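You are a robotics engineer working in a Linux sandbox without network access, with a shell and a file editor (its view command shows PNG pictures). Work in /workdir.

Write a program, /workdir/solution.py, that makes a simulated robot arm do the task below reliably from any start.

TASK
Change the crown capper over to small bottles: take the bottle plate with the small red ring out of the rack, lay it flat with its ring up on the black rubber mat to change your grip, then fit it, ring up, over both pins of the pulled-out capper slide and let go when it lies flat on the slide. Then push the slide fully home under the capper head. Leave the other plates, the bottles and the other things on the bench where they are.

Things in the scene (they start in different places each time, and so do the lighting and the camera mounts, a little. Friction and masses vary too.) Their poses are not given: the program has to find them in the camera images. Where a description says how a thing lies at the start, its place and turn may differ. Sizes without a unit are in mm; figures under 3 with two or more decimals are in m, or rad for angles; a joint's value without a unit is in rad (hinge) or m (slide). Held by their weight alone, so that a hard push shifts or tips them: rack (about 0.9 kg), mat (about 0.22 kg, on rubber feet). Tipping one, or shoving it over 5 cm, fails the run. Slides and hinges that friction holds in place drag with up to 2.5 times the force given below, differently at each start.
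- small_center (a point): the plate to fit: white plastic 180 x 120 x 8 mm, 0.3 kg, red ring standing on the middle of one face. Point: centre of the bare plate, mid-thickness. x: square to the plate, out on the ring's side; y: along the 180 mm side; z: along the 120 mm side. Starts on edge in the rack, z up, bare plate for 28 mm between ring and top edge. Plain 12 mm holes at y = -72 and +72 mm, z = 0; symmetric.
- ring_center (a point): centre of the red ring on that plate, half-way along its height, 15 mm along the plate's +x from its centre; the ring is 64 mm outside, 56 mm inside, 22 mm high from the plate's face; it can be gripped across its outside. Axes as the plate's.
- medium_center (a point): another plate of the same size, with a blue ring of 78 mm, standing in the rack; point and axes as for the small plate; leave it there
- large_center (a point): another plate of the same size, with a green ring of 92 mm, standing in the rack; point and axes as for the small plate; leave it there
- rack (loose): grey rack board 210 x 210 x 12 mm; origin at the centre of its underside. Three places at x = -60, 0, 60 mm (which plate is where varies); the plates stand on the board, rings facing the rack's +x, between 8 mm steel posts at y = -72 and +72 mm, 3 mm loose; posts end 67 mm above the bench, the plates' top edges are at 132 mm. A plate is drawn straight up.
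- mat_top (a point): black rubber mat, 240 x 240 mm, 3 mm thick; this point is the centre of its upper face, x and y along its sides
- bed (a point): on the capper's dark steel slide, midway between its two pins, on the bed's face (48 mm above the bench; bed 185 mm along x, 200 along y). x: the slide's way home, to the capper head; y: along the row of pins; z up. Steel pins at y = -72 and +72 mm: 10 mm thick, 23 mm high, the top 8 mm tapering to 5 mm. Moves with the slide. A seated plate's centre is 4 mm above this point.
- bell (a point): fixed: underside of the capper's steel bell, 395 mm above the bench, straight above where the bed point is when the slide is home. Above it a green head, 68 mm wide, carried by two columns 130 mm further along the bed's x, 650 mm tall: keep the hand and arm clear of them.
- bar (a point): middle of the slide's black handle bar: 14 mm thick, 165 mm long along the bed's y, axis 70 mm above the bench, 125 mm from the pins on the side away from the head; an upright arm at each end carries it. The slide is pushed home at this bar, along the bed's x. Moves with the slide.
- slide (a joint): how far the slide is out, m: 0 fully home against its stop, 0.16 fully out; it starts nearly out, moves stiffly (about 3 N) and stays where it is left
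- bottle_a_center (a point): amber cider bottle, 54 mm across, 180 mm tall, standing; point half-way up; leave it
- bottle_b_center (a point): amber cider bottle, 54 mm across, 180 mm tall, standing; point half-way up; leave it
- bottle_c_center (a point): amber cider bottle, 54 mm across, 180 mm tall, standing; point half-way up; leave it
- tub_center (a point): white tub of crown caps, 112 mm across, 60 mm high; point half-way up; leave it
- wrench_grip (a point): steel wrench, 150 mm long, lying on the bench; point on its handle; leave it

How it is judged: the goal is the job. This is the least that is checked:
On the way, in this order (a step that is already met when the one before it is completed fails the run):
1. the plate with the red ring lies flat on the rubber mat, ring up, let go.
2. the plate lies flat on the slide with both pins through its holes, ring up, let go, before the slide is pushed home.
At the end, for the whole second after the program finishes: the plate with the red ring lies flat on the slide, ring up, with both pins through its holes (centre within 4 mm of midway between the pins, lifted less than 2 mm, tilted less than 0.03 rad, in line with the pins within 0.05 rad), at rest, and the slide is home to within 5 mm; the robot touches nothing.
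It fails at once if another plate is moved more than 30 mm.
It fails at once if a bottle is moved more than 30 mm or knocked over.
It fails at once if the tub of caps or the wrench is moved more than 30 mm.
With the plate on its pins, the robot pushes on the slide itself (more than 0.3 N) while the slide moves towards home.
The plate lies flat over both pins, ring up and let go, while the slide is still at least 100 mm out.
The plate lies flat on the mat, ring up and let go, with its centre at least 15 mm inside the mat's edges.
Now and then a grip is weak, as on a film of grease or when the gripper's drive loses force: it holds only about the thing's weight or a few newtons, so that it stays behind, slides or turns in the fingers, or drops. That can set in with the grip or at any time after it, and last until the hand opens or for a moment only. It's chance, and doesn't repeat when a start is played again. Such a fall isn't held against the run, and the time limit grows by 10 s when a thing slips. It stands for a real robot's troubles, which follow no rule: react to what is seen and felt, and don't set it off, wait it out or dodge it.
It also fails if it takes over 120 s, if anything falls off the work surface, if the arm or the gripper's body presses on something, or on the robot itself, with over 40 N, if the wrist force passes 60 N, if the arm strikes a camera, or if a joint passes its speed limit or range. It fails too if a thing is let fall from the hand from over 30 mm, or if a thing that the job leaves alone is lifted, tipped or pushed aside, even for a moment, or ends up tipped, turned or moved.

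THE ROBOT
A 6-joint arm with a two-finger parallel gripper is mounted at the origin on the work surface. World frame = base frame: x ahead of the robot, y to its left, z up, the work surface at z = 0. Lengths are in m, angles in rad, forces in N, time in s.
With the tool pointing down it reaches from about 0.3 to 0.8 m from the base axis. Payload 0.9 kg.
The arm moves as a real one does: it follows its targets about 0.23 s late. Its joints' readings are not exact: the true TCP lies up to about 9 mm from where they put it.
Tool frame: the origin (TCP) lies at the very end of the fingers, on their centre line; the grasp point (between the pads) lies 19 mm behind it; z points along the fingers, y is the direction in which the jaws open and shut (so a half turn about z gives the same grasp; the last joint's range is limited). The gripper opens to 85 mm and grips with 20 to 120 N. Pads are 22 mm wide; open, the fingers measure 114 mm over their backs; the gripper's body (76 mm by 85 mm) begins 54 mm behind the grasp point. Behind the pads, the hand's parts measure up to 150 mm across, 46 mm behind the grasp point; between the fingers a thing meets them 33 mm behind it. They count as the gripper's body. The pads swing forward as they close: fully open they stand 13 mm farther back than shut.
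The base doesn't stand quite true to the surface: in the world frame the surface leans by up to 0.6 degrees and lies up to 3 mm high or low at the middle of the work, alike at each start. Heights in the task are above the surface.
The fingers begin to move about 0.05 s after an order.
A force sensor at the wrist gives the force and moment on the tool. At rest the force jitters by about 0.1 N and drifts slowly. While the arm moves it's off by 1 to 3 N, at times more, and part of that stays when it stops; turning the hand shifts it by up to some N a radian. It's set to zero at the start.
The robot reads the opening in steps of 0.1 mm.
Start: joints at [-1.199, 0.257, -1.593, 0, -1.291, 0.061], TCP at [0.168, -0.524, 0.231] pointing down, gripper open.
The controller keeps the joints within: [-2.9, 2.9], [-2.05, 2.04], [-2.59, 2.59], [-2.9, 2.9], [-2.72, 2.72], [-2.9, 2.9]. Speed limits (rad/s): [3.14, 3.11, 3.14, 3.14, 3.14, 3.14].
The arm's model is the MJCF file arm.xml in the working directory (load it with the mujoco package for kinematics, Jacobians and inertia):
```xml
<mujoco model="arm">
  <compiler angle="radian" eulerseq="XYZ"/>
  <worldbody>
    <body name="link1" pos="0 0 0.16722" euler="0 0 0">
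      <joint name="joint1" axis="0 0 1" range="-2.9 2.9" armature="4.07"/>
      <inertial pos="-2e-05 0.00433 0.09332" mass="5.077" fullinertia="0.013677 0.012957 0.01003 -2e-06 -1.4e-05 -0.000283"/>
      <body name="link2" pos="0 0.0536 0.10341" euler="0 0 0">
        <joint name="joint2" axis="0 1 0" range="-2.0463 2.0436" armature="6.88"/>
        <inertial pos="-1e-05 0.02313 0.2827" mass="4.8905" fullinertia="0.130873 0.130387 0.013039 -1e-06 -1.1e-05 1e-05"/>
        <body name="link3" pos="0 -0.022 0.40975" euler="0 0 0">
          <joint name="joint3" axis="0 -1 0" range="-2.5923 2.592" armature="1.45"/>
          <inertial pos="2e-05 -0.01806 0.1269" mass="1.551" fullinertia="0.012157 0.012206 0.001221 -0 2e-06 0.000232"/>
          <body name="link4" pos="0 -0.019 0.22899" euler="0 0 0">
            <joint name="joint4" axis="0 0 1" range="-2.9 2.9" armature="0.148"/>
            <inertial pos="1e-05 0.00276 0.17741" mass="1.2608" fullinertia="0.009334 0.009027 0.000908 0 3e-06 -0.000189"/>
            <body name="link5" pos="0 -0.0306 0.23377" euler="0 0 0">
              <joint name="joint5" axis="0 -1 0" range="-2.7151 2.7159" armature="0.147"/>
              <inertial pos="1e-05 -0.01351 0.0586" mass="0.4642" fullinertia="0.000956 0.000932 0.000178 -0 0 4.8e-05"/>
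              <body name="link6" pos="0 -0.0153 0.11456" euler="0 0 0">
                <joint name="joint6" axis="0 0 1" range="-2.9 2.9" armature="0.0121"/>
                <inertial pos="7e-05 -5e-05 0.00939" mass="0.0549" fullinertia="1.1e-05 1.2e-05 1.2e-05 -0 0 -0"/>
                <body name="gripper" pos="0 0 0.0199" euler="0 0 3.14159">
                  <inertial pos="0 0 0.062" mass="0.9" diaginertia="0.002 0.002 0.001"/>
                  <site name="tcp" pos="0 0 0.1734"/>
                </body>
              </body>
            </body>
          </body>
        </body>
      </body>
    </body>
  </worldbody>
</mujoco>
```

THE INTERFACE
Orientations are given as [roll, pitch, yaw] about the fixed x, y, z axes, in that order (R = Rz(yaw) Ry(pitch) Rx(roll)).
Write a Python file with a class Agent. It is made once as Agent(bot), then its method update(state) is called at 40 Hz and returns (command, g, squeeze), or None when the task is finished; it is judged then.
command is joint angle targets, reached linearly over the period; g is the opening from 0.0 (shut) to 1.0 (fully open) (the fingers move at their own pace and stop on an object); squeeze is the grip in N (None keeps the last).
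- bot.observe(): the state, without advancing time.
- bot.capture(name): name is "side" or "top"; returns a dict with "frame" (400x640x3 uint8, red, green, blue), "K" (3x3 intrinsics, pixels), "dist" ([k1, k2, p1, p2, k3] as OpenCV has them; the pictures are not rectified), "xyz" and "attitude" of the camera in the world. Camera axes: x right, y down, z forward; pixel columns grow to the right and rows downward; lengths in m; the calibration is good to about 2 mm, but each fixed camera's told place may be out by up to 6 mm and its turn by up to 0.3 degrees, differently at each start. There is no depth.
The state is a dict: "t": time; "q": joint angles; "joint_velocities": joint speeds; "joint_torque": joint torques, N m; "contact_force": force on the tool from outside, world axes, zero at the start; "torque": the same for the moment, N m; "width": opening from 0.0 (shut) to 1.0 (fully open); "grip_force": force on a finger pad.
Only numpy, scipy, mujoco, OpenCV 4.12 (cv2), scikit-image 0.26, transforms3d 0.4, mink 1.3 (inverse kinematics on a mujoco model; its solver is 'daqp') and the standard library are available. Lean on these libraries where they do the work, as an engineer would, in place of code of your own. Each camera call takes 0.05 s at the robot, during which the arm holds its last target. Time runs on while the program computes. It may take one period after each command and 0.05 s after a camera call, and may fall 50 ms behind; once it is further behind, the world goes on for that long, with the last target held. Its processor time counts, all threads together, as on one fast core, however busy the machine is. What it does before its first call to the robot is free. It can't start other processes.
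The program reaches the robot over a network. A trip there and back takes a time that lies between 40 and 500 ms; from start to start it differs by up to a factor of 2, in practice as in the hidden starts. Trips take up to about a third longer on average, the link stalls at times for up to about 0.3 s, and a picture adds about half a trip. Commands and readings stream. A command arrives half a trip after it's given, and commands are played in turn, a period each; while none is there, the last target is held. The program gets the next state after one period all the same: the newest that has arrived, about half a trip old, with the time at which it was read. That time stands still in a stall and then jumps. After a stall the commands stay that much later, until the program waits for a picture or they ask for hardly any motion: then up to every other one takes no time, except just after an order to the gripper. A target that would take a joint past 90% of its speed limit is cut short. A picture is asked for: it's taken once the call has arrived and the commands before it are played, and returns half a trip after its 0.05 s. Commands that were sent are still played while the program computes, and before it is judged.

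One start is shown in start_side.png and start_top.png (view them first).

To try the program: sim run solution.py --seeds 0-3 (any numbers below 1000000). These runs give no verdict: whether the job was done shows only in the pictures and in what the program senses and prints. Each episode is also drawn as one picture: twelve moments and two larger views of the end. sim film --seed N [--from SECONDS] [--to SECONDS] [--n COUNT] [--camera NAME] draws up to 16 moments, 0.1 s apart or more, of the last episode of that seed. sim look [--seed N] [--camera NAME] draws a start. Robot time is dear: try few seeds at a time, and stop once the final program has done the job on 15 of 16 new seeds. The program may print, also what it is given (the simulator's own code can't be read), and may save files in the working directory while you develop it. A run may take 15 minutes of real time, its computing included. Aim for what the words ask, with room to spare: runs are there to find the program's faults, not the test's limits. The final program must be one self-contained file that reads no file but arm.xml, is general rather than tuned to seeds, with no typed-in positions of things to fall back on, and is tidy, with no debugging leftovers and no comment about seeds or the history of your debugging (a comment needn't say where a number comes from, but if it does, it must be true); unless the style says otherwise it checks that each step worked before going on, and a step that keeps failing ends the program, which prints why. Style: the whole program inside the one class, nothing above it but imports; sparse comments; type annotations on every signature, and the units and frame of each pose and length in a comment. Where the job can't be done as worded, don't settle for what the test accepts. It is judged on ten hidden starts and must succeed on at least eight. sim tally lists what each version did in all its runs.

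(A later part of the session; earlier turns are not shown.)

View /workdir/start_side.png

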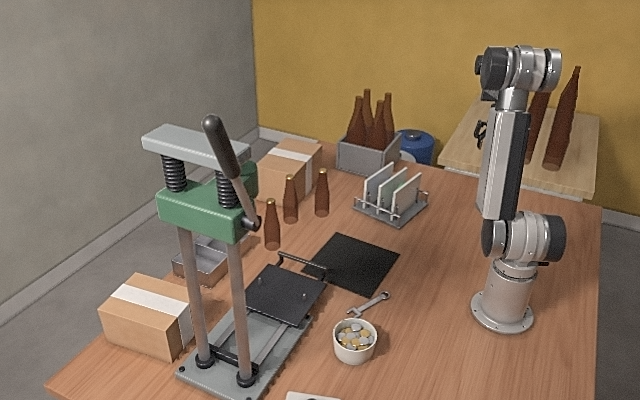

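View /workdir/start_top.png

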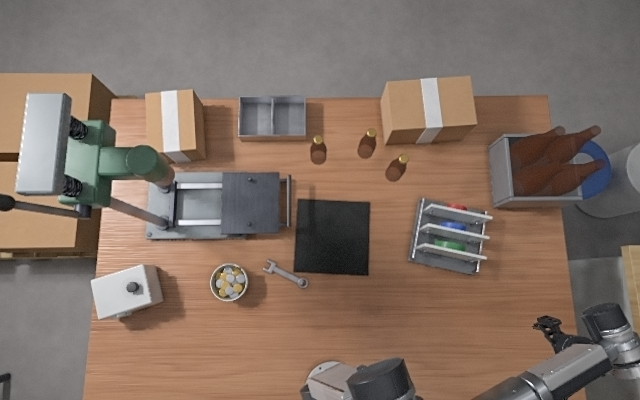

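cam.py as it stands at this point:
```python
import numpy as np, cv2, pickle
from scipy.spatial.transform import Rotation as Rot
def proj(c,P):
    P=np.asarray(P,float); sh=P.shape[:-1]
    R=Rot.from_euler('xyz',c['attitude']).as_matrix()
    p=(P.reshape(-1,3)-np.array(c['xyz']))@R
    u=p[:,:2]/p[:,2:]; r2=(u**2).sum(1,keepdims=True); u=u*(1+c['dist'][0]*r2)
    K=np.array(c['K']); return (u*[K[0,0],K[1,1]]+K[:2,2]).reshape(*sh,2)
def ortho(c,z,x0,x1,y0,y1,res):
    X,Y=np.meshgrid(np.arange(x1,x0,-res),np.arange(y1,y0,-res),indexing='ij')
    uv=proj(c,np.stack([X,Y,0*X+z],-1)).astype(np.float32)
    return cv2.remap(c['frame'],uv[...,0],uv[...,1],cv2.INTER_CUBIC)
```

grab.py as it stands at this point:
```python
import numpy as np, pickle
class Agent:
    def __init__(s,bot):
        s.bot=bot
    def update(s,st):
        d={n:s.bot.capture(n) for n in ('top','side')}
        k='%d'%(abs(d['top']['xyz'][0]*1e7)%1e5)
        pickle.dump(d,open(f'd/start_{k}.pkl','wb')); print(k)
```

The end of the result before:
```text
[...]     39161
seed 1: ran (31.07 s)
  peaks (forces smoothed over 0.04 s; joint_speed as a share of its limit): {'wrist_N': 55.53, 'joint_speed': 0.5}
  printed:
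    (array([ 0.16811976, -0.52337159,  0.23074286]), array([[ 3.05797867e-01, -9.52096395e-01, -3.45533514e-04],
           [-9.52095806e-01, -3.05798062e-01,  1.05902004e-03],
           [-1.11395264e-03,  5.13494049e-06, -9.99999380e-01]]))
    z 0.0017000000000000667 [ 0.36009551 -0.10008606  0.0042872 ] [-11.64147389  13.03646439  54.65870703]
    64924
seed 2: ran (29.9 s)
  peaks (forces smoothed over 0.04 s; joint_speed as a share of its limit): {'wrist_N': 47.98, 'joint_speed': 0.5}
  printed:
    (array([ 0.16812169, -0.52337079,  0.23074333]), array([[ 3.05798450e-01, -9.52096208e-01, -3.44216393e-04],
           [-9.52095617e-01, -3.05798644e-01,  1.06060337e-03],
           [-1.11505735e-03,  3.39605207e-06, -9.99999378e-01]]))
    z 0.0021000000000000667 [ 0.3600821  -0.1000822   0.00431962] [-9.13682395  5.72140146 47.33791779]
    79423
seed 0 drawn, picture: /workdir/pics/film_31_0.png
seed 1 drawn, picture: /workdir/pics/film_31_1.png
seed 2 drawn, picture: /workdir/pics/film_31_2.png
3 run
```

```bash
cd /workdir; python -c "
from cam import *
np.set_printoptions(precision=2,suppress=True,linewidth=200)
P,L=pickle.load(open('d/exp1_39161.pkl','rb')); L=np.array(L)
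for r in L[-190:-20:3]: print(round(r[0],3),r[1:7]*1000,r[7:13])
print()
for r in L[:-190:12]: print(round(r[0],3),r[1:7]*1000,r[7:15])
import mujoco
m=mujoco.MjModel.from_xml_path('arm.xml'); dd=mujoco.MjData(m)
rows=[]
for n in ('top','side'):
  row=[]
  for d in P:
    dd.qpos[:]=d['q']; mujoco.mj_kinematics(m,dd); p=dd.site_xpos[0]
    u=proj(d[n],p); x,y=int(u[0]),int(u[1])
    im=cv2.copyMakeBorder(d[n]['frame'],50,50,50,50,0)[y:y+100,x:x+100]
    im=cv2.resize(im,None,fx=5,fy=5,interpolation=cv2.INTER_CUBIC)
    cv2.circle(im,(int((u[0]-x+50.5)*5),int((u[1]-y+50.5)*5)),2,(0,255,0),-1); row.append(im)
  rows+= [np.hstack(row[:3]),np.hstack(row[3:])]
cv2.imwrite('d/z.png',np.vstack(rows)[...,::-1])
"
```

View /workdir/d/z.png

View /workdir/pics/film_31_0.png

```text
22.15 [ 360.   -100.      7.    360.   -100.06    9.14] [ -4.72 -12.06  -0.32  -0.41   0.15   0.12]
22.15 [ 360.   -100.      6.7   360.   -100.06    9.14] [ -4.72 -12.06  -0.32  -0.41   0.15   0.12]
22.342 [ 360.   -100.      6.4   360.   -100.06    8.37] [ -4.41 -11.98  -0.24  -0.41   0.15   0.13]
22.408 [ 360.   -100.      6.1   359.99 -100.06    8.12] [ -4.42 -11.99  -0.17  -0.4    0.15   0.13]
22.483 [ 360.   -100.      5.8   359.98 -100.06    7.91] [ -4.63 -12.21   0.01  -0.4    0.15   0.13]
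22.55 [ 360.   -100.      5.5   359.99 -100.06    7.78] [ -4.57 -12.18  -0.42  -0.4    0.14   0.13]
22.633 [ 360.   -100.      5.2   360.02 -100.07    7.6 ] [ -4.63 -12.31  -0.29  -0.41   0.15   0.13]
22.708 [ 360.   -100.      4.9   360.02 -100.07    7.38] [ -4.18 -12.2   -0.27  -0.42   0.14   0.13]
22.783 [ 360.   -100.      4.6   360.01 -100.07    7.12] [ -4.36 -12.3   -0.47  -0.41   0.14   0.13]
22.875 [ 360.   -100.      4.3   360.   -100.06    6.77] [ -4.48 -11.66  -0.15  -0.4    0.14   0.13]
22.95 [ 360.   -100.      4.    360.   -100.06    6.48] [ -4.62 -12.    -0.11  -0.41   0.14   0.13]
23.025 [ 360.   -100.      3.7   360.   -100.06    6.19] [ -4.69 -12.35   0.03  -0.42   0.15   0.13]
23.1 [ 360.   -100.      3.4   360.   -100.06    5.9 ] [ -4.63 -12.38   0.04  -0.42   0.15   0.13]
23.175 [ 360.   -100.      3.1   360.   -100.06    5.6 ] [ -4.87 -12.33  -0.31  -0.41   0.14   0.13]
23.242 [ 360.   -100.      2.8   360.   -100.06    5.33] [ -4.91 -12.37   0.1   -0.41   0.15   0.12]
23.3 [ 360.   -100.      2.5   360.   -100.06    5.1 ] [ -4.67 -12.12   0.03  -0.41   0.15   0.13]
23.367 [ 360.   -100.      2.2   360.   -100.06    4.84] [ -4.53 -12.07   0.1   -0.41   0.15   0.13]
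23.467 [ 360.   -100.      2.1   360.02 -100.07    4.52] [ -5.34 -11.75   7.08  -0.32   0.28   0.12]
23.508 [ 360.   -100.      2.1   360.02 -100.07    4.5 ] [ -5.38 -11.31  10.17  -0.29   0.3    0.13]
23.617 [ 360.   -100.      2.1   360.03 -100.07    4.46] [ -6.88 -10.65  17.47  -0.15   0.59   0.12]
23.7 [ 360.   -100.      2.1   360.04 -100.07    4.43] [ -7.66 -10.2   24.05  -0.04   0.75   0.12]
23.742 [ 360.   -100.      2.1   360.05 -100.08    4.41] [-8.37 -9.76 27.42  0.03  0.91  0.13]
23.808 [ 360.   -100.      2.1   360.05 -100.08    4.39] [-8.86 -9.39 32.2   0.11  1.    0.13]
23.917 [ 360.   -100.      2.1   360.07 -100.08    4.36] [-9.94 -8.83 39.73  0.24  1.22  0.13]
23.983 [ 360.   -100.      2.1   360.08 -100.08    4.34] [-10.75  -8.43  42.82   0.32   1.38   0.13]
24.058 [ 360.   -100.      2.1   360.08 -100.08    4.33] [-10.81  -8.32  44.21   0.34   1.41   0.13]
24.058 [ 360.   -100.      2.1   360.08 -100.08    4.33] [-10.81  -8.32  44.21   0.34   1.41   0.13]
24.058 [ 360.   -100.      2.1   360.08 -100.08    4.33] [-10.81  -8.32  44.21   0.34   1.41   0.13]
24.267 [ 360.   -100.      2.1   360.08 -100.08    4.32] [-11.47  -8.    46.57   0.4    1.53   0.13]
24.367 [ 360.   -100.      2.1   360.08 -100.08    4.32] [-11.43  -7.87  46.82   0.4    1.54   0.12]
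24.442 [ 360.   -100.      2.1   360.08 -100.08    4.32] [-11.41  -8.    46.94   0.4    1.55   0.13]
24.5 [ 360.   -100.      2.1   360.08 -100.08    4.32] [-11.42  -8.15  46.92   0.4    1.55   0.13]
24.583 [ 360.   -100.      2.1   360.08 -100.08    4.32] [-11.3   -8.08  46.98   0.4    1.54   0.14]
24.675 [ 360.   -100.      2.1   360.08 -100.08    4.32] [-11.17  -8.05  47.08   0.4    1.55   0.13]
24.742 [ 360.   -100.      2.1   360.08 -100.08    4.32] [-11.49  -8.16  47.08   0.41   1.54   0.12]
24.817 [ 360.   -100.      2.1   360.08 -100.08    4.32] [-11.57  -8.04  47.03   0.4    1.54   0.12]
24.867 [ 360.   -100.      2.1   360.08 -100.08    4.32] [-11.44  -8.1   46.98   0.4    1.54   0.13]
24.942 [ 360.   -100.      2.3   360.08 -100.08    4.32] [-11.35  -8.02  46.91   0.4    1.55   0.12]
25.017 [ 360.   -100.      3.3   360.08 -100.08    4.32] [-11.49  -7.81  47.17   0.4    1.54   0.13]
25.108 [ 360.   -100.      5.    360.08 -100.08    4.32] [-11.49  -8.04  46.85   0.4    1.54   0.13]
25.183 [ 360.   -100.      7.27  360.08 -100.08    4.32] [-11.49  -8.04  47.07   0.4    1.54   0.13]
25.267 [ 360.   -100.      9.96  360.08 -100.08    4.32] [-11.43  -8.09  46.92   0.4    1.55   0.12]
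25.342 [ 360.   -100.     12.93  360.08 -100.08    4.32] [-11.48  -7.91  47.05   0.4    1.55   0.13]
25.425 [ 360.   -100.     16.05  360.08 -100.08    4.32] [-11.51  -8.02  46.85   0.4    1.54   0.12]
25.467 [ 360.   -100.     19.17  360.09 -100.08    4.32] [-11.42  -8.02  47.05   0.4    1.55   0.13]
25.575 [ 360.   -100.     22.14  360.02 -100.07    4.5 ] [ -5.82 -11.53  10.91  -0.27   0.4    0.13]
25.6 [ 360.   -100.     24.83  359.99 -100.06    4.59] [ -4.31 -12.69   1.13  -0.41   0.12   0.13]
25.717 [ 360.   -100.     27.1   358.51  -99.79    6.56] [ -5.49 -11.91  -0.02  -0.41   0.16   0.13]
25.783 [ 360.   -100.     28.8   358.    -99.7     9.02] [ -4.66 -11.86  -0.12  -0.4    0.15   0.13]
25.783 [ 360.   -100.     29.8   358.    -99.7     9.02] [ -4.66 -11.86  -0.12  -0.4    0.15   0.13]
25.783 [ 360.   -100.     30.    358.    -99.7     9.02] [ -4.66 -11.86  -0.12  -0.4    0.15   0.13]
26.008 [ 360.   -100.     30.    358.42  -99.77   18.9 ] [ -5.08 -12.34   0.41  -0.4    0.15   0.13]
26.083 [ 360.   -100.     30.    359.21  -99.92   21.59] [ -4.87 -12.57   0.45  -0.41   0.15   0.13]
26.108 [ 360.   -100.     30.    359.37  -99.95   22.25] [ -4.11 -12.83   0.24  -0.42   0.14   0.14]
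26.242 [ 360.   -100.     30.    359.55  -99.99   24.88] [ -5.16 -12.48  -0.17  -0.41   0.15   0.13]
26.317 [ 360.   -100.     30.    359.65 -100.     26.35] [ -4.8  -12.65  -0.59  -0.42   0.15   0.13]
26.392 [ 360.   -100.     30.    359.82 -100.04   27.68] [ -4.51 -12.94  -0.03  -0.42   0.16   0.13]

0.0 [ 168.12 -523.37  230.75  168.12 -523.37  230.75] [ 0.  0.  0. -0. -0.  0.  1.  1.]
0.2 [ 168.12 -523.37  230.75  168.12 -523.37  230.74] [-0.18 -0.05 -0.19  0.    0.01  0.    1.    1.  ]
0.475 [ 168.12 -523.37  230.75  168.12 -523.37  230.74] [ 0.01 -0.12 -0.18  0.01 -0.   -0.    1.    1.  ]
1.5 [ 176.01 -518.52  230.44  168.12 -523.37  230.74] [-0.07 -0.03 -0.04 -0.    0.    0.    1.    1.  ]
1.783 [ 212.16 -496.28  229.07  169.26 -523.01  230.87] [-1.63  0.32 -0.38 -0.    0.03  0.    1.    1.  ]
2.117 [ 267.34 -462.35  226.96  191.19 -510.95  231.64] [-2.89 -0.32  0.8  -0.    0.09  0.01  1.    1.  ]
2.4 [ 330.13 -423.73  224.57  229.97 -487.74  230.25] [-4.36 -0.75 -1.32 -0.02  0.16  0.02  1.    1.  ]
2.692 [ 389.11 -387.45  222.32  285.64 -454.21  228.45] [-7.85 -2.84 -0.59 -0.1   0.25  0.06  1.    1.  ]
3.0 [ 432.88 -360.53  220.65  346.16 -414.58  226.91] [-9.14 -9.22  0.62 -0.23  0.26  0.1   1.    1.  ]
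3.3 [ 450.   -350.    220.    400.98 -381.45  224.81] [ -6.65 -10.82  -0.83  -0.34   0.23   0.12   1.     1.  ]
3.592 [ 450.   -350.    220.    436.99 -359.41  223.32] [ -5.4  -11.16  -0.4   -0.38   0.15   0.13   1.     1.  ]
3.892 [ 450.   -350.    220.    448.36 -351.67  222.07] [ -4.44 -12.22  -0.61  -0.42   0.15   0.12   1.     1.  ]
4.942 [ 450.   -350.    220.    450.01 -349.99  220.  ] [ -4.57 -12.36  -0.34  -0.42   0.15   0.13   1.     0.  ]
5.233 [ 450.   -350.    220.    450.02 -349.99  220.01] [ -4.66 -12.47  -0.28  -0.42   0.16   0.13   0.75   0.  ]
5.533 [ 450.   -350.    220.    450.02 -349.99  220.01] [ -4.69 -12.48  -0.62  -0.42   0.15   0.13   0.2    0.  ]
5.8 [ 450.   -350.    220.    450.02 -349.99  220.01] [ -4.72 -12.37  -0.5   -0.43   0.15   0.13   0.     0.  ]
6.858 [ 451.4  -340.2   219.44  450.02 -349.99  220.01] [ -4.89 -12.39  -0.46  -0.42   0.15   0.13   0.     1.  ]
7.158 [ 460.8  -274.4   215.68  450.93 -348.81  220.01] [ -4.54 -12.12   0.84  -0.44   0.16   0.14   0.29   1.  ]
7.458 [ 475.   -175.    210.    455.59 -313.9   217.2 ] [ -4.96 -11.42   0.09  -0.45   0.15   0.14   0.81   1.  ]
7.758 [ 489.2   -75.6   204.32  467.6  -238.45  213.82] [ -5.27 -11.92   0.83  -0.43   0.14   0.13   1.     1.  ]
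8.05 [ 498.6    -9.8   200.56  482.05 -142.93  208.69] [ -5.15 -11.59  -1.39  -0.41   0.14   0.13   1.     1.  ]
8.333 [500.     0.   191.5  493.42 -58.38 204.02] [ -4.22 -13.94   0.56  -0.39   0.14   0.14   1.     1.  ]
8.658 [500.     0.   140.46 498.99  -7.79 201.38] [ -4.79 -13.24  -0.74  -0.39   0.17   0.13   1.     1.  ]
8.958 [500.     0.    81.88 500.61  -1.32 173.57] [ -5.03 -13.49   0.05  -0.42   0.15   0.13   1.     1.  ]
9.192 [500.    -0.    60.   500.81  -0.58 131.92] [ -4.18 -13.82  -0.35  -0.44   0.14   0.14   1.     1.  ]
9.542 [500.    -0.    60.   499.89  -0.49  74.59] [ -4.44 -12.45  -1.64  -0.42   0.16   0.13   1.     1.  ]
9.858 [500.    -0.    60.   500.24  -0.04  61.97] [ -4.82 -12.37   0.01  -0.41   0.15   0.13   1.     1.  ]
10.9 [500.    -0.    78.07 500.     0.02  60.  ] [ -4.45 -12.23   0.26  -0.41   0.15   0.13   1.     1.  ]
11.2 [500.    -0.   135.25 498.46  -0.09  60.64] [ -5.15 -11.71  -1.28  -0.41   0.14   0.13   1.     1.  ]
11.517 [500.     0.   188.64 499.44  -0.02 100.46] [ -4.71 -12.8   -1.42  -0.42   0.14   0.13   1.     1.  ]
11.808 [500.     4.92 198.62 500.23   0.04 155.23] [ -5.31 -12.94   0.31  -0.42   0.14   0.13   1.     1.  ]
12.117 [500.    48.84 186.33 500.25   0.65 192.18] [ -4.19 -12.73   0.31  -0.43   0.14   0.13   1.     1.  ]
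12.383 [500.   118.75 166.75 499.74  17.9  195.08] [ -5.27 -12.49  -0.7   -0.47   0.16   0.14   1.     1.  ]
12.717 [500.   190.67 146.61 501.49  77.35 181.42] [ -5.32 -13.43  -0.5   -0.42   0.14   0.13   1.     1.  ]
13.0 [500.   240.59 132.64 500.3  143.61 161.67] [ -4.12 -13.44   0.27  -0.39   0.13   0.13   1.     1.  ]
13.317 [500.   250.   130.   499.71 211.05 142.7 ] [ -4.49 -12.66  -0.11  -0.39   0.17   0.13   1.     1.  ]
13.567 [500.   250.   130.   499.76 240.93 132.97] [ -5.01 -11.94  -0.54  -0.4    0.15   0.14   1.     1.  ]
13.9 [500.   250.   130.   500.12 248.82 130.52] [ -4.99 -12.12   0.19  -0.39   0.16   0.12   1.     1.  ]
15.008 [485.44 213.6  132.08 499.99 250.01 130.  ] [ -4.99 -12.38  -0.14  -0.41   0.16   0.13   0.97   0.  ]
15.275 [450.72 126.8  137.04 495.71 241.96 128.93] [ -4.24 -11.95  -0.74  -0.39   0.13   0.13   0.53   0.  ]
15.608 [409.28  23.2  142.96 474.1  183.04 133.93] [ -2.82 -12.11   0.17  -0.37   0.13   0.12   0.     0.  ]
15.9 [374.56 -63.6  147.92 440.17  92.84 140.07] [ -3.59 -11.91  -0.75  -0.41   0.14   0.13   0.     0.  ]
16.208 [ 360.   -100.    150.    402.     -7.93  145.89] [ -4.18 -13.88  -1.12  -0.43   0.16   0.13   0.     0.  ]
16.508 [ 360.   -100.    129.69  372.7   -77.26  149.36] [ -4.41 -12.13   0.35  -0.45   0.15   0.13   0.     0.  ]
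16.767 [ 360.   -100.     85.    361.97  -96.05  147.  ] [ -5.22 -12.45  -0.18  -0.43   0.17   0.13   0.     0.  ]
17.092 [ 360.   -100.     40.31  360.83  -99.39  116.33] [ -4.18 -12.72   0.71  -0.42   0.16   0.13   0.     0.  ]
17.392 [ 360.   -100.     20.    360.74  -99.71   71.84] [ -4.42 -12.36  -0.54  -0.42   0.14   0.13   0.     0.  ]
17.675 [ 360.   -100.     20.    360.09  -99.65   35.7 ] [ -5.35 -11.29  -0.62  -0.41   0.15   0.13   0.     0.  ]
17.992 [ 360.   -100.     20.    360.16  -99.95   22.02] [ -4.59 -12.09   0.09  -0.41   0.15   0.13   0.     0.  ]
19.117 [ 360.   -100.     19.3   360.    -99.99   20.  ] [ -4.35 -12.55  -0.05  -0.43   0.14   0.13   0.     0.  ]
19.417 [ 360.   -100.     18.1   360.11 -100.01   19.75] [ -4.61 -12.68  -0.23  -0.42   0.15   0.13   0.     0.  ]
19.717 [ 360.   -100.     16.9   359.9   -99.97   18.65] [ -4.64 -12.21   0.31  -0.41   0.14   0.13   0.     0.  ]
20.025 [ 360.   -100.     15.7   359.99  -99.99   17.57] [ -4.56 -12.12   0.13  -0.41   0.14   0.14   0.     0.  ]
20.3 [ 360.   -100.     14.5   360.    -99.99   16.52] [ -4.59 -12.19   0.04  -0.41   0.15   0.13   0.     0.  ]
20.608 [ 360.   -100.     13.3   360.    -99.99   15.29] [ -4.07 -12.27  -0.22  -0.41   0.14   0.14   0.     0.  ]
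20.925 [ 360.   -100.     12.1   360.    -99.99   14.03] [ -4.86 -12.32  -0.53  -0.41   0.15   0.13   0.     0.  ]
21.225 [ 360.   -100.     10.9   360.    -99.99   12.83] [ -4.27 -12.4    0.17  -0.41   0.15   0.13   0.     0.  ]
21.5 [ 360.   -100.      9.7   360.    -99.99   11.73] [ -4.65 -11.9   -0.23  -0.39   0.15   0.13   0.     0.  ]
21.817 [ 360.   -100.      8.5   360.   -100.06   10.47] [ -4.09 -11.8   -0.14  -0.4    0.14   0.13   0.     0.  ]
22.125 [ 360.   -100.      7.3   360.   -100.06    9.24] [ -4.63 -12.3   -0.02  -0.4    0.15   0.13   0.     0.  ]
```

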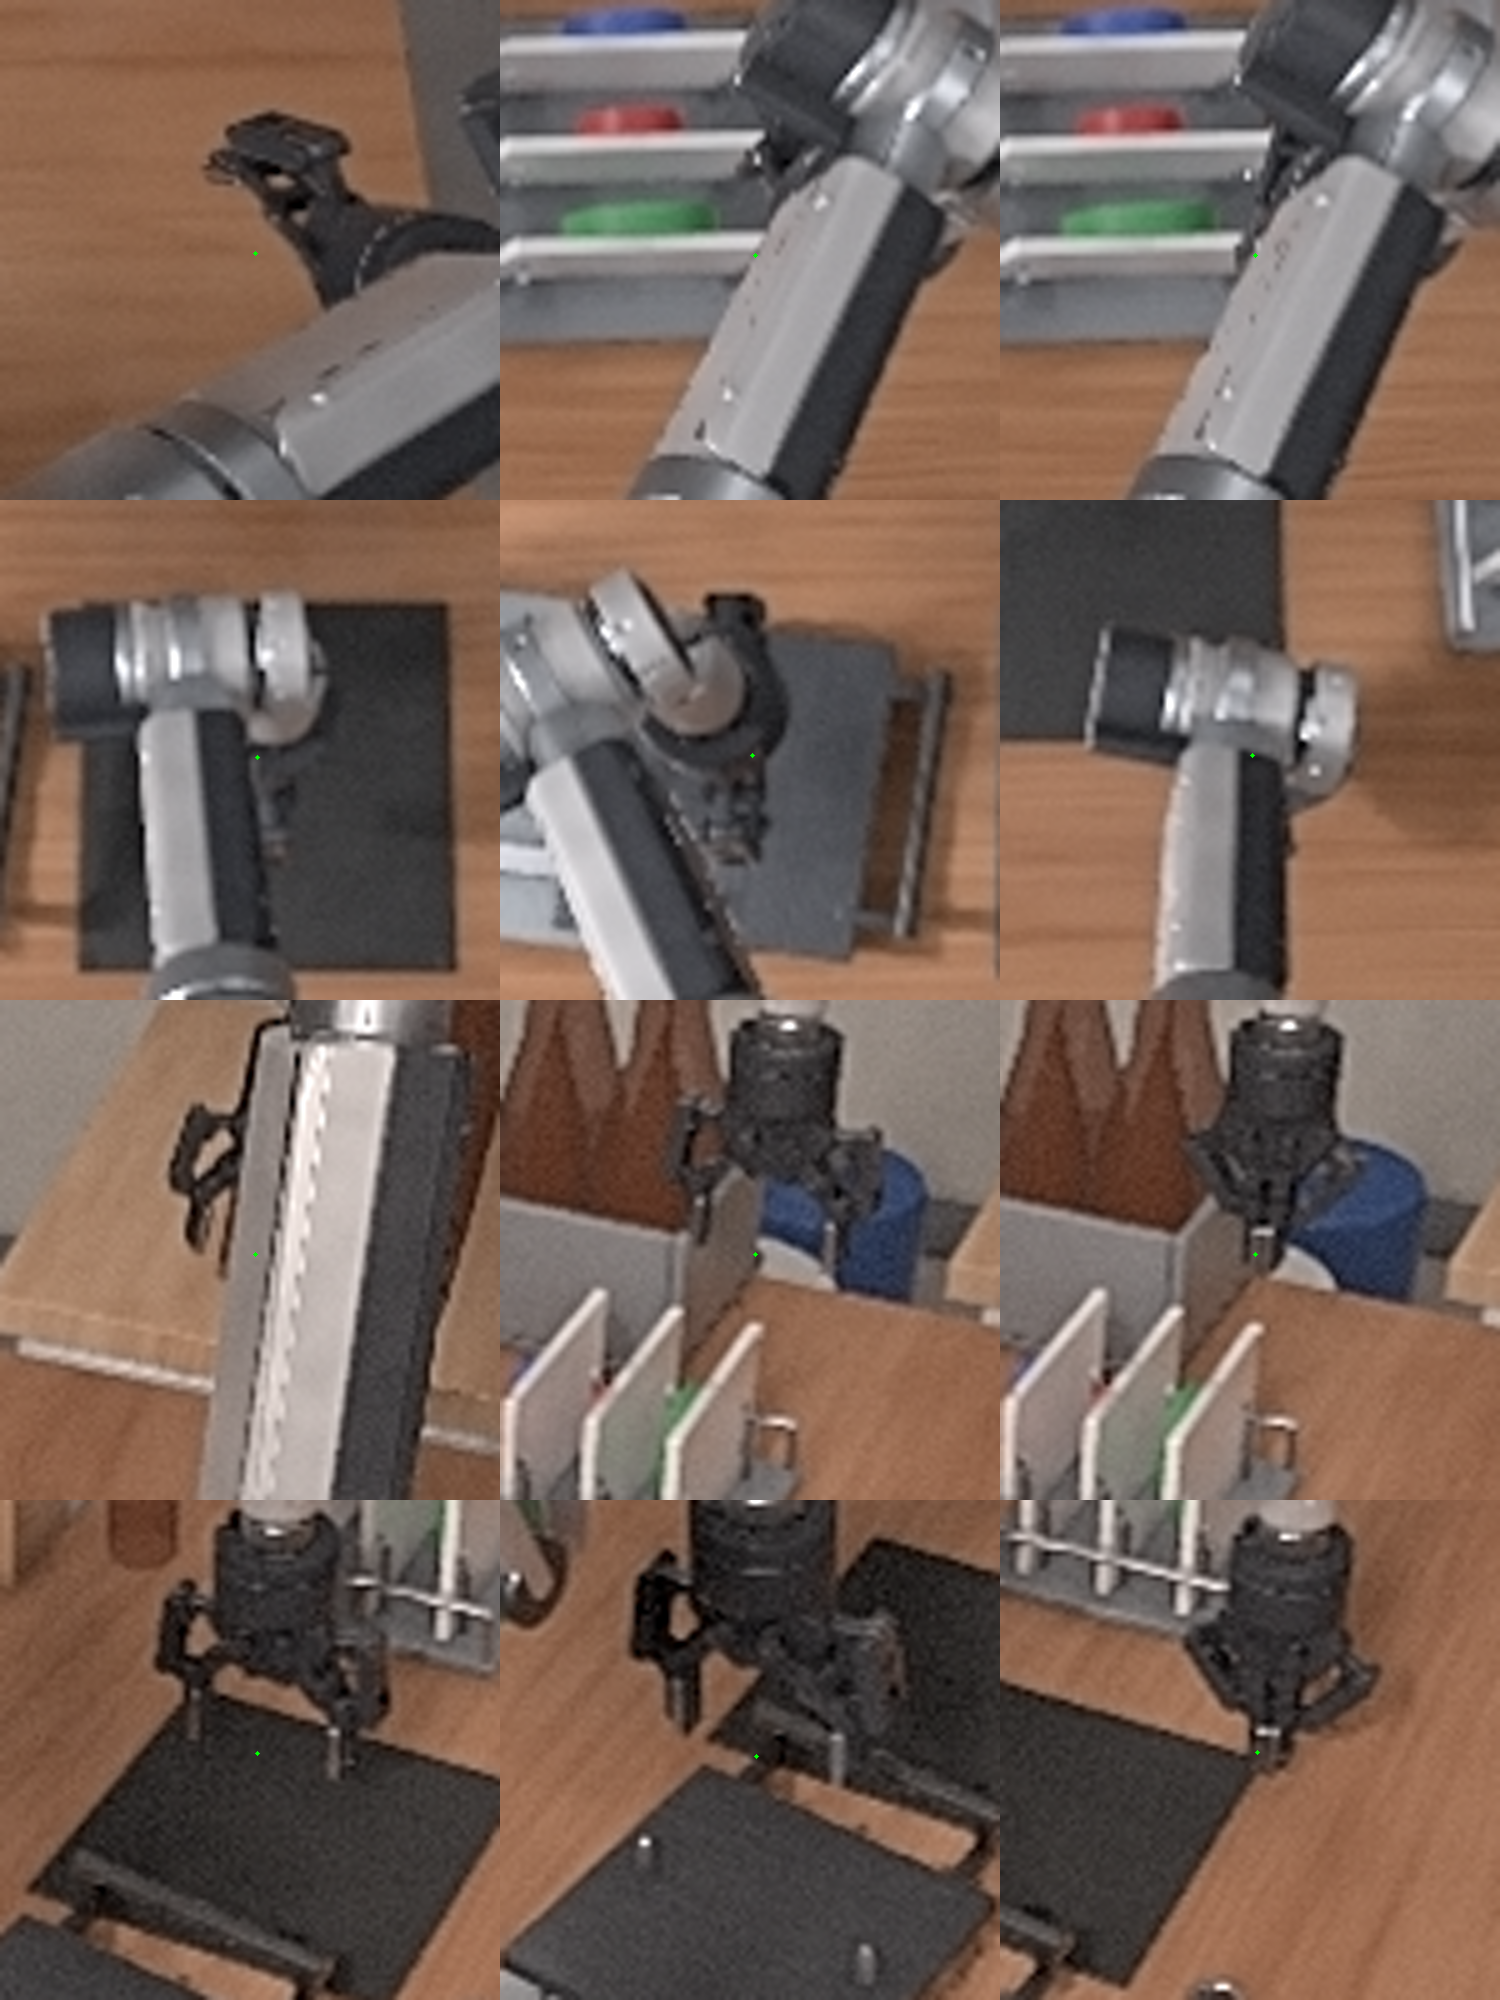

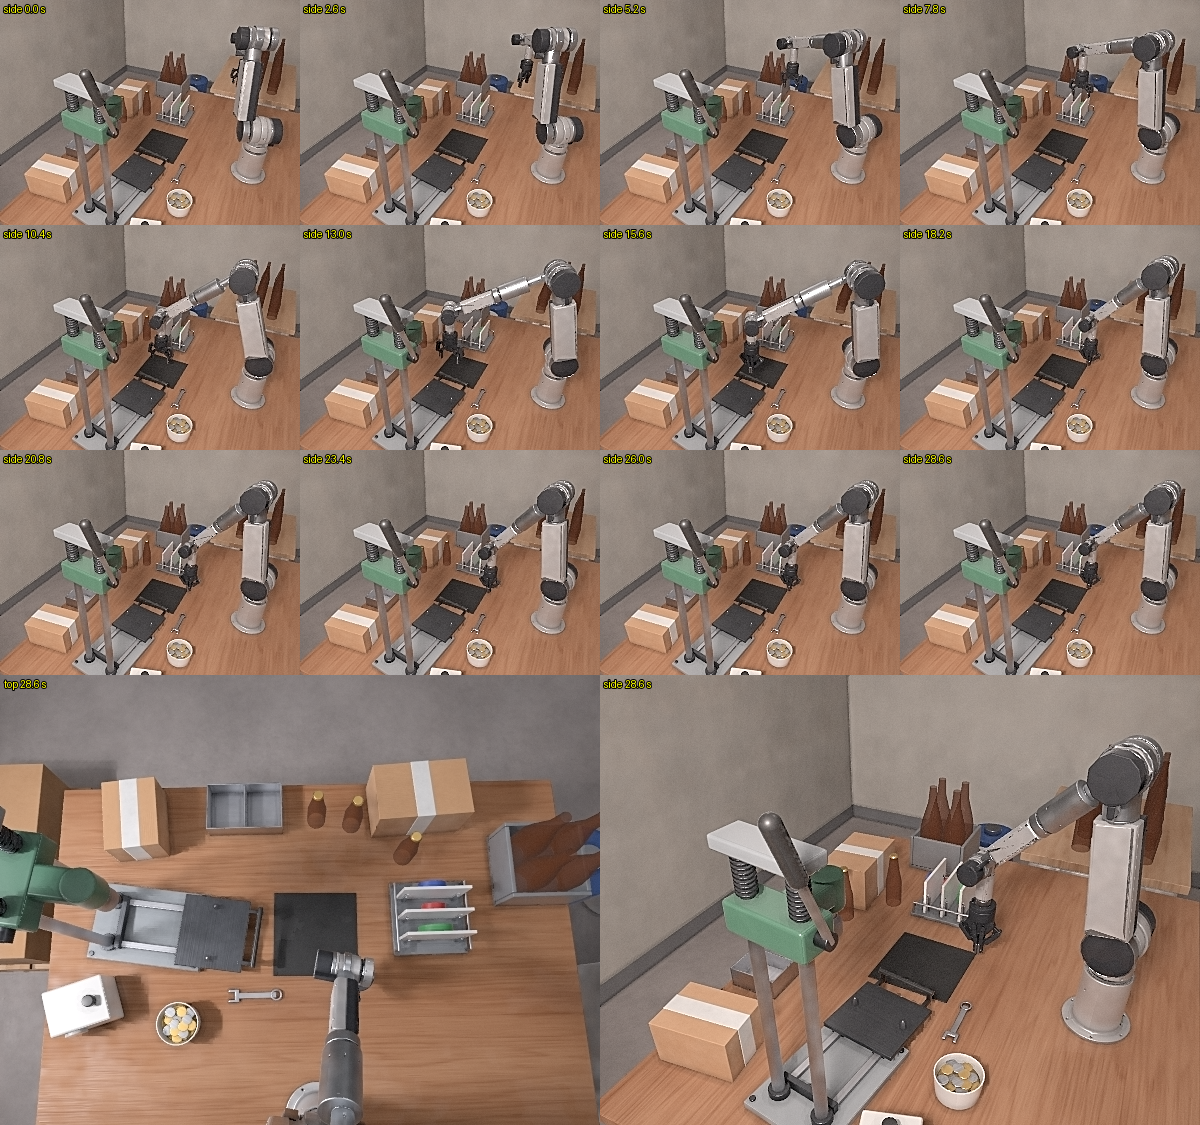

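```bash
cd /workdir; cat > vis.py <<'E'
import itertools
import cv2
import numpy as np
from scipy.optimize import least_squares
from scipy.spatial.transform import Rotation


class Vis:
    PLATE = dict(half=np.array([.004, .09, .06]), mid=np.zeros(3), tint=np.array([-.2, .4, .8]))
    MAT = dict(half=np.array([.12, .12, .0015]), mid=np.array([0, 0, -.0015]), tint=np.array([-1.5, 0, .5]))
    BED = dict(half=np.array([.0925, .1, .004]), mid=np.array([0, 0, -.004]), tint=np.array([-1.7, 0, .7]))

    @staticmethod
    def pose(xyz=(0,0,0), rotvec=(0,0,0)):
        T = np.eye(4)
        T[:3, :3] = cv2.Rodrigues(np.array(rotvec, float))[0]
        T[:3, 3] = xyz
        return T

    @staticmethod
    def apply(T, pts):
        return pts @ T[:3, :3].T + T[:3, 3]

    def view(self, shot):
        T = self.pose(shot['xyz'], Rotation.from_euler('xyz', shot['attitude']).as_rotvec())
        return dict(T=T, K=np.array(shot['K'], float), dist=np.array(shot['dist'], float), rgb=shot['frame'].astype(np.float32))

    def project(self, view, pts):
        local = self.apply(np.linalg.inv(view['T']), pts.reshape(-1, 3))
        uv = cv2.projectPoints(local, np.zeros(3), np.zeros(3), view['K'], view['dist'])[0]
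        return uv.reshape(*pts.shape[:-1], 2)

    def rectify(self, view, plane, size, step):
        """image of plane's xy; pixel (c, r) lies at ((c-w/2)*step, (r-h/2)*step)"""
        w, h = round(size[0] / step), round(size[1] / step)
        H = (np.linalg.inv(view['T']) @ plane)[:3, [0, 1, 3]] @ np.array([[step, 0, -w / 2 * step], [0, step, -h / 2 * step], [0, 0, 1]])
        maps = cv2.initUndistortRectifyMap(view['K'], view['dist'], np.linalg.inv(H), np.eye(3), (w, h), cv2.CV_32FC1)
        x, y = np.meshgrid((np.arange(w) - w / 2) * step, (np.arange(h) - h / 2) * step)
        return cv2.remap(view['rgb'], *maps, cv2.INTER_LINEAR), self.apply(plane, np.dstack([x, y, 0 * x]))

    def find_panel(self, view, shape, z, avoid):
        step = .004
        img, xyz = self.rectify(view, self.pose((.55, 0, z)), (.7, 1.4), step)
        level = np.median(img[..., 0])
        feature = np.minimum(img @ -shape['tint'].astype(np.float32) / level, 1.1)
        gx, gy = np.meshgrid(*2 * [np.arange(-48, 49) * step])
        best = (-np.inf, None)
        free = np.ones(img.shape[:2], bool)
        for p in avoid:
            free &= np.linalg.norm(xyz[..., :2] - p[:2], axis=2) > .18
        for yaw in np.arange(0, np.pi, np.pi / 48):
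            if shape['half'][0]==shape['half'][1] and yaw>np.pi/2: break
            out = np.maximum(abs(gx * np.cos(yaw) + gy * np.sin(yaw)) - shape['half'][0], abs(gy * np.cos(yaw) - gx * np.sin(yaw)) - shape['half'][1])
            rim, inner, body = (out > 0) & (out < .012), (out < 0) & (out > -.012), out < 0
            kernel = rim / rim.sum() - .6 * inner / inner.sum() - .6 * body / body.sum()
            score = np.where(free, cv2.filter2D(feature, -1, kernel.astype(np.float32)), -np.inf)
            at = np.unravel_index(score.argmax(), score.shape)
            if score[at] > best[0]:
                best = (score[at], self.pose(xyz[at], (0, 0, yaw)))
        return best

    @staticmethod
    def redness(rgb):
        r, g, b = np.moveaxis(rgb, -1, 0)
        return (r - g - 2 * abs(g - b)) / (r + 30)

    def outline(self, view, shape, T, gap=.012):
        eye = self.apply(np.linalg.inv(T), view['T'][:3, 3]) - shape['mid']
        half, axes = shape['half'], np.eye(3)
        pts, along = [], []
        for i, j, k in ((0, 1, 2), (1, 2, 0), (2, 0, 1)):
            for a, b in itertools.product((-1, 1), repeat=2):
                n = int(2 * half[i] / gap)
                if n and (a * eye[j] > half[j]) != (b * eye[k] > half[k]):
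                    s = np.linspace(.008 - half[i], half[i] - .008, n) if n>1 else np.zeros(1)
                    pts.append(shape['mid'] + a * half[j] * axes[j] + b * half[k] * axes[k] + np.outer(s, axes[i]))
                    along.append(np.tile(axes[i], (n, 1)))
        return np.vstack(pts), np.vstack(along)

    def edges(self, view, shape, T, reach):
        pts, along = self.outline(view, shape, T)
        uv = self.project(view, self.apply(T, pts))
        tangent = self.project(view, self.apply(T, pts + .004 * along)) - uv
        normal = tangent[:, ::-1] * (1, -1) / np.linalg.norm(tangent, axis=1, keepdims=True)
        normal *= np.sign(np.sum(normal * (uv - self.project(view, self.apply(T, shape['mid']))), 1, keepdims=True))
        s = np.arange(-reach - .75, reach + .8, .25)
        grid = (uv[:, None] + s[:, None] * normal[:, None]).astype(np.float32)
        profile = sum(cv2.remap(view['rgb'], (grid + k * tangent[:, None]).astype(np.float32), None, cv2.INTER_CUBIC) for k in (-1, 0, 1)) @ shape['tint'] / 3
        drop = profile[:, :-4] - profile[:, 4:]
        s = s[2:-2]
        peak = (drop[:, 1:-1] >= drop[:, :-2]) & (drop[:, 1:-1] > drop[:, 2:])
        i = np.argmax(peak * drop[:, 1:-1] * np.exp(-.5 * (s[1:-1] / reach) ** 2), 1) + 1
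        rows = np.arange(len(i))
        lo, top, hi = drop[rows, i - 1], drop[rows, i], drop[rows, i + 1]
        shift = s[i] + .125 * (lo - hi) / np.minimum(lo - 2 * top + hi, -1e-6)
        ok = peak[rows, i - 1] & (top > 12)
        return pts[ok], (uv + shift[:, None] * normal)[ok], normal[ok], np.minimum(top[ok] / 50, 1), len(pts)

    def fit(self, views, items, reaches, cam_sigma=None):
        """items: (shape, T, sigma6)"""
        sigma = np.concatenate([s for _, _, s in items] + [cam_sigma if cam_sigma is not None else []] * len(views))

        def unpack(x):
            steps = [self.pose(d[:3], d[3:]) for d in (x * sigma).reshape(-1, 6)]
            poses = [T @ d for (_, T, _), d in zip(items, steps)]
            cams = [dict(v, T=v['T'] @ d) for v, d in zip(views, steps[len(items):])] or views
            return poses, cams

        def misfit(x):
            poses, cams = unpack(x)
            out = []
            for cam, found in zip(cams, seen):
                uv = self.project(cam, np.vstack([self.apply(T, f[0]) for T, f in zip(poses, found)]))
                at, normal, weight = (np.concatenate([f[k] for f in found]) for k in (1, 2, 3))
                e = np.sum((uv - at) * normal, 1) / (.2 * reach)
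                out.append(weight * np.sign(e) * np.sqrt(np.log1p(e * e)) * .2 * reach / .4)
            return np.concatenate(out + [x])
        x = np.zeros(len(sigma))
        for reach in reaches:
            poses, cams = unpack(x)
            seen = [[self.edges(cam, shape, T, reach) for (shape, _, _), T in zip(items, poses)] for cam in cams]
            x = least_squares(misfit, x, max_nfev=6, ftol=1e-3).x
        self.seen=seen; self.x=x*sigma
        return unpack(x)
E
cat > t1.py <<'E'
from vis import *
import pickle,time,re
ids={int(re.findall(r'seed (\d+)',l)[0]):l.split()[-1] for l in open('d/ids.txt') if 'seed' in l}
V=Vis(); ims=[]
for s,k in ids.items():
    d=pickle.load(open(f'd/start_{k}.pkl','rb')); top=V.view(d['top'])
    t=time.time()
    img,xyz=V.rectify(top,V.pose((.55,0,.095)),(.7,1.4),.003)
    r=cv2.GaussianBlur(V.redness(img),(0,0),2); at=np.unravel_index(r.argmax(),r.shape); red=xyz[at]
    r2=np.where(np.linalg.norm(xyz-red,axis=2)>.06,r,-1).max()
    sm,M=V.find_panel(top,V.MAT,.003,[red]); sb,B=V.find_panel(top,V.BED,.048,[red,M[:3,3]])
    print(s,red.round(3),r.max().round(2),r2.round(2),round(sm,2),M[:2,3].round(3),round(sb,2),B[:2,3].round(3),round(np.arctan2(B[1,0],B[0,0]),2),round(time.time()-t,2))
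E
python t1.py
```

```text
0 [ 0.549 -0.338  0.095] 0.35 0.08 0.56 [ 0.492 -0.008] 0.19 [0.496 0.28 ] 1.44 0.36
1 [ 0.426 -0.29   0.095] 0.4 0.06 0.44 [0.544 0.08 ] 0.07 [0.556 0.328] 1.7 0.35
2 [ 0.56  -0.362  0.095] 0.29 0.08 0.59 [ 0.524 -0.028] 0.28 [0.528 0.288] 1.44 0.33
3 [ 0.564 -0.334  0.095] 0.35 0.1 0.62 [ 0.484 -0.056] 0.26 [0.544 0.256] 1.57 0.3
4 [ 0.522 -0.322  0.095] 0.36 0.11 0.66 [ 0.52  -0.044] 0.19 [0.544 0.28 ] 1.44 0.36
5 [ 0.566 -0.338  0.095] 0.28 0.09 0.46 [ 0.604 -0.02 ] 0.1 [0.548 0.268] 1.57 0.37
6 [ 0.513 -0.322  0.095] 0.33 0.08 0.36 [0.48  0.036] 0.23 [0.524 0.26 ] 1.57 0.38
7 [ 0.501 -0.4    0.095] 0.4 0.1 0.64 [ 0.592 -0.064] 0.18 [0.516 0.288] 1.57 0.32
8 [ 0.534 -0.364  0.095] 0.34 0.07 0.54 [ 0.54  -0.068] 0.3 [0.556 0.256] 1.64 0.32
9 [ 0.531 -0.34   0.095] 0.36 0.06 0.44 [0.532 0.048] 0.08 [0.544 0.28 ] 1.57 0.33
10 [ 0.63  -0.322  0.095] 0.34 0.1 0.45 [0.556 0.012] 0.15 [0.544 0.268] 1.51 0.28
11 [ 0.489 -0.356  0.095] 0.39 0.07 0.51 [ 0.48  -0.068] 0.08 [0.472 0.228] 1.44 0.28
12 [ 0.477 -0.29   0.095] 0.4 0.04 0.42 [0.552 0.052] 0.08 [0.52  0.304] 1.57 0.28
13 [ 0.477 -0.374  0.095] 0.38 0.11 0.32 [0.552 0.056] 0.07 [ 0.692 -0.672] 1.57 0.28
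14 [ 0.63  -0.326  0.095] 0.34 0.11 0.43 [ 0.584 -0.024] 0.02 [0.52  0.296] 1.64 0.37
15 [ 0.458 -0.388  0.095] 0.37 0.07 0.34 [ 0.548 -0.032] 0.09 [ 0.688 -0.668] 1.57 0.39
16 [ 0.596 -0.334  0.095] 0.3 0.08 0.54 [ 0.504 -0.052] 0.16 [0.5   0.236] 1.57 0.39
17 [ 0.498 -0.4    0.095] 0.38 0.09 0.32 [ 0.504 -0.016] 0.22 [0.56  0.216] 1.57 0.39
18 [ 0.516 -0.388  0.095] 0.33 0.13 0.47 [0.576 0.   ] 0.07 [0.508 0.272] 1.44 0.4
19 [ 0.549 -0.356  0.095] 0.3 0.07 0.57 [0.48  0.032] 0.16 [0.504 0.276] 1.44 0.39
20 [ 0.411 -0.406  0.095] 0.34 0.08 0.6 [ 0.544 -0.056] 0.17 [0.524 0.288] 1.57 0.4
21 [ 0.596 -0.316  0.095] 0.35 0.06 0.52 [ 0.576 -0.016] 0.14 [0.5   0.216] 1.57 0.4
22 [ 0.516 -0.38   0.095] 0.32 0.1 0.41 [0.516 0.036] 0.1 [0.568 0.216] 0.2 0.39
23 [ 0.594 -0.332  0.095] 0.35 0.1 0.47 [ 0.568 -0.032] 0.18 [0.524 0.216] 1.44 0.4
```

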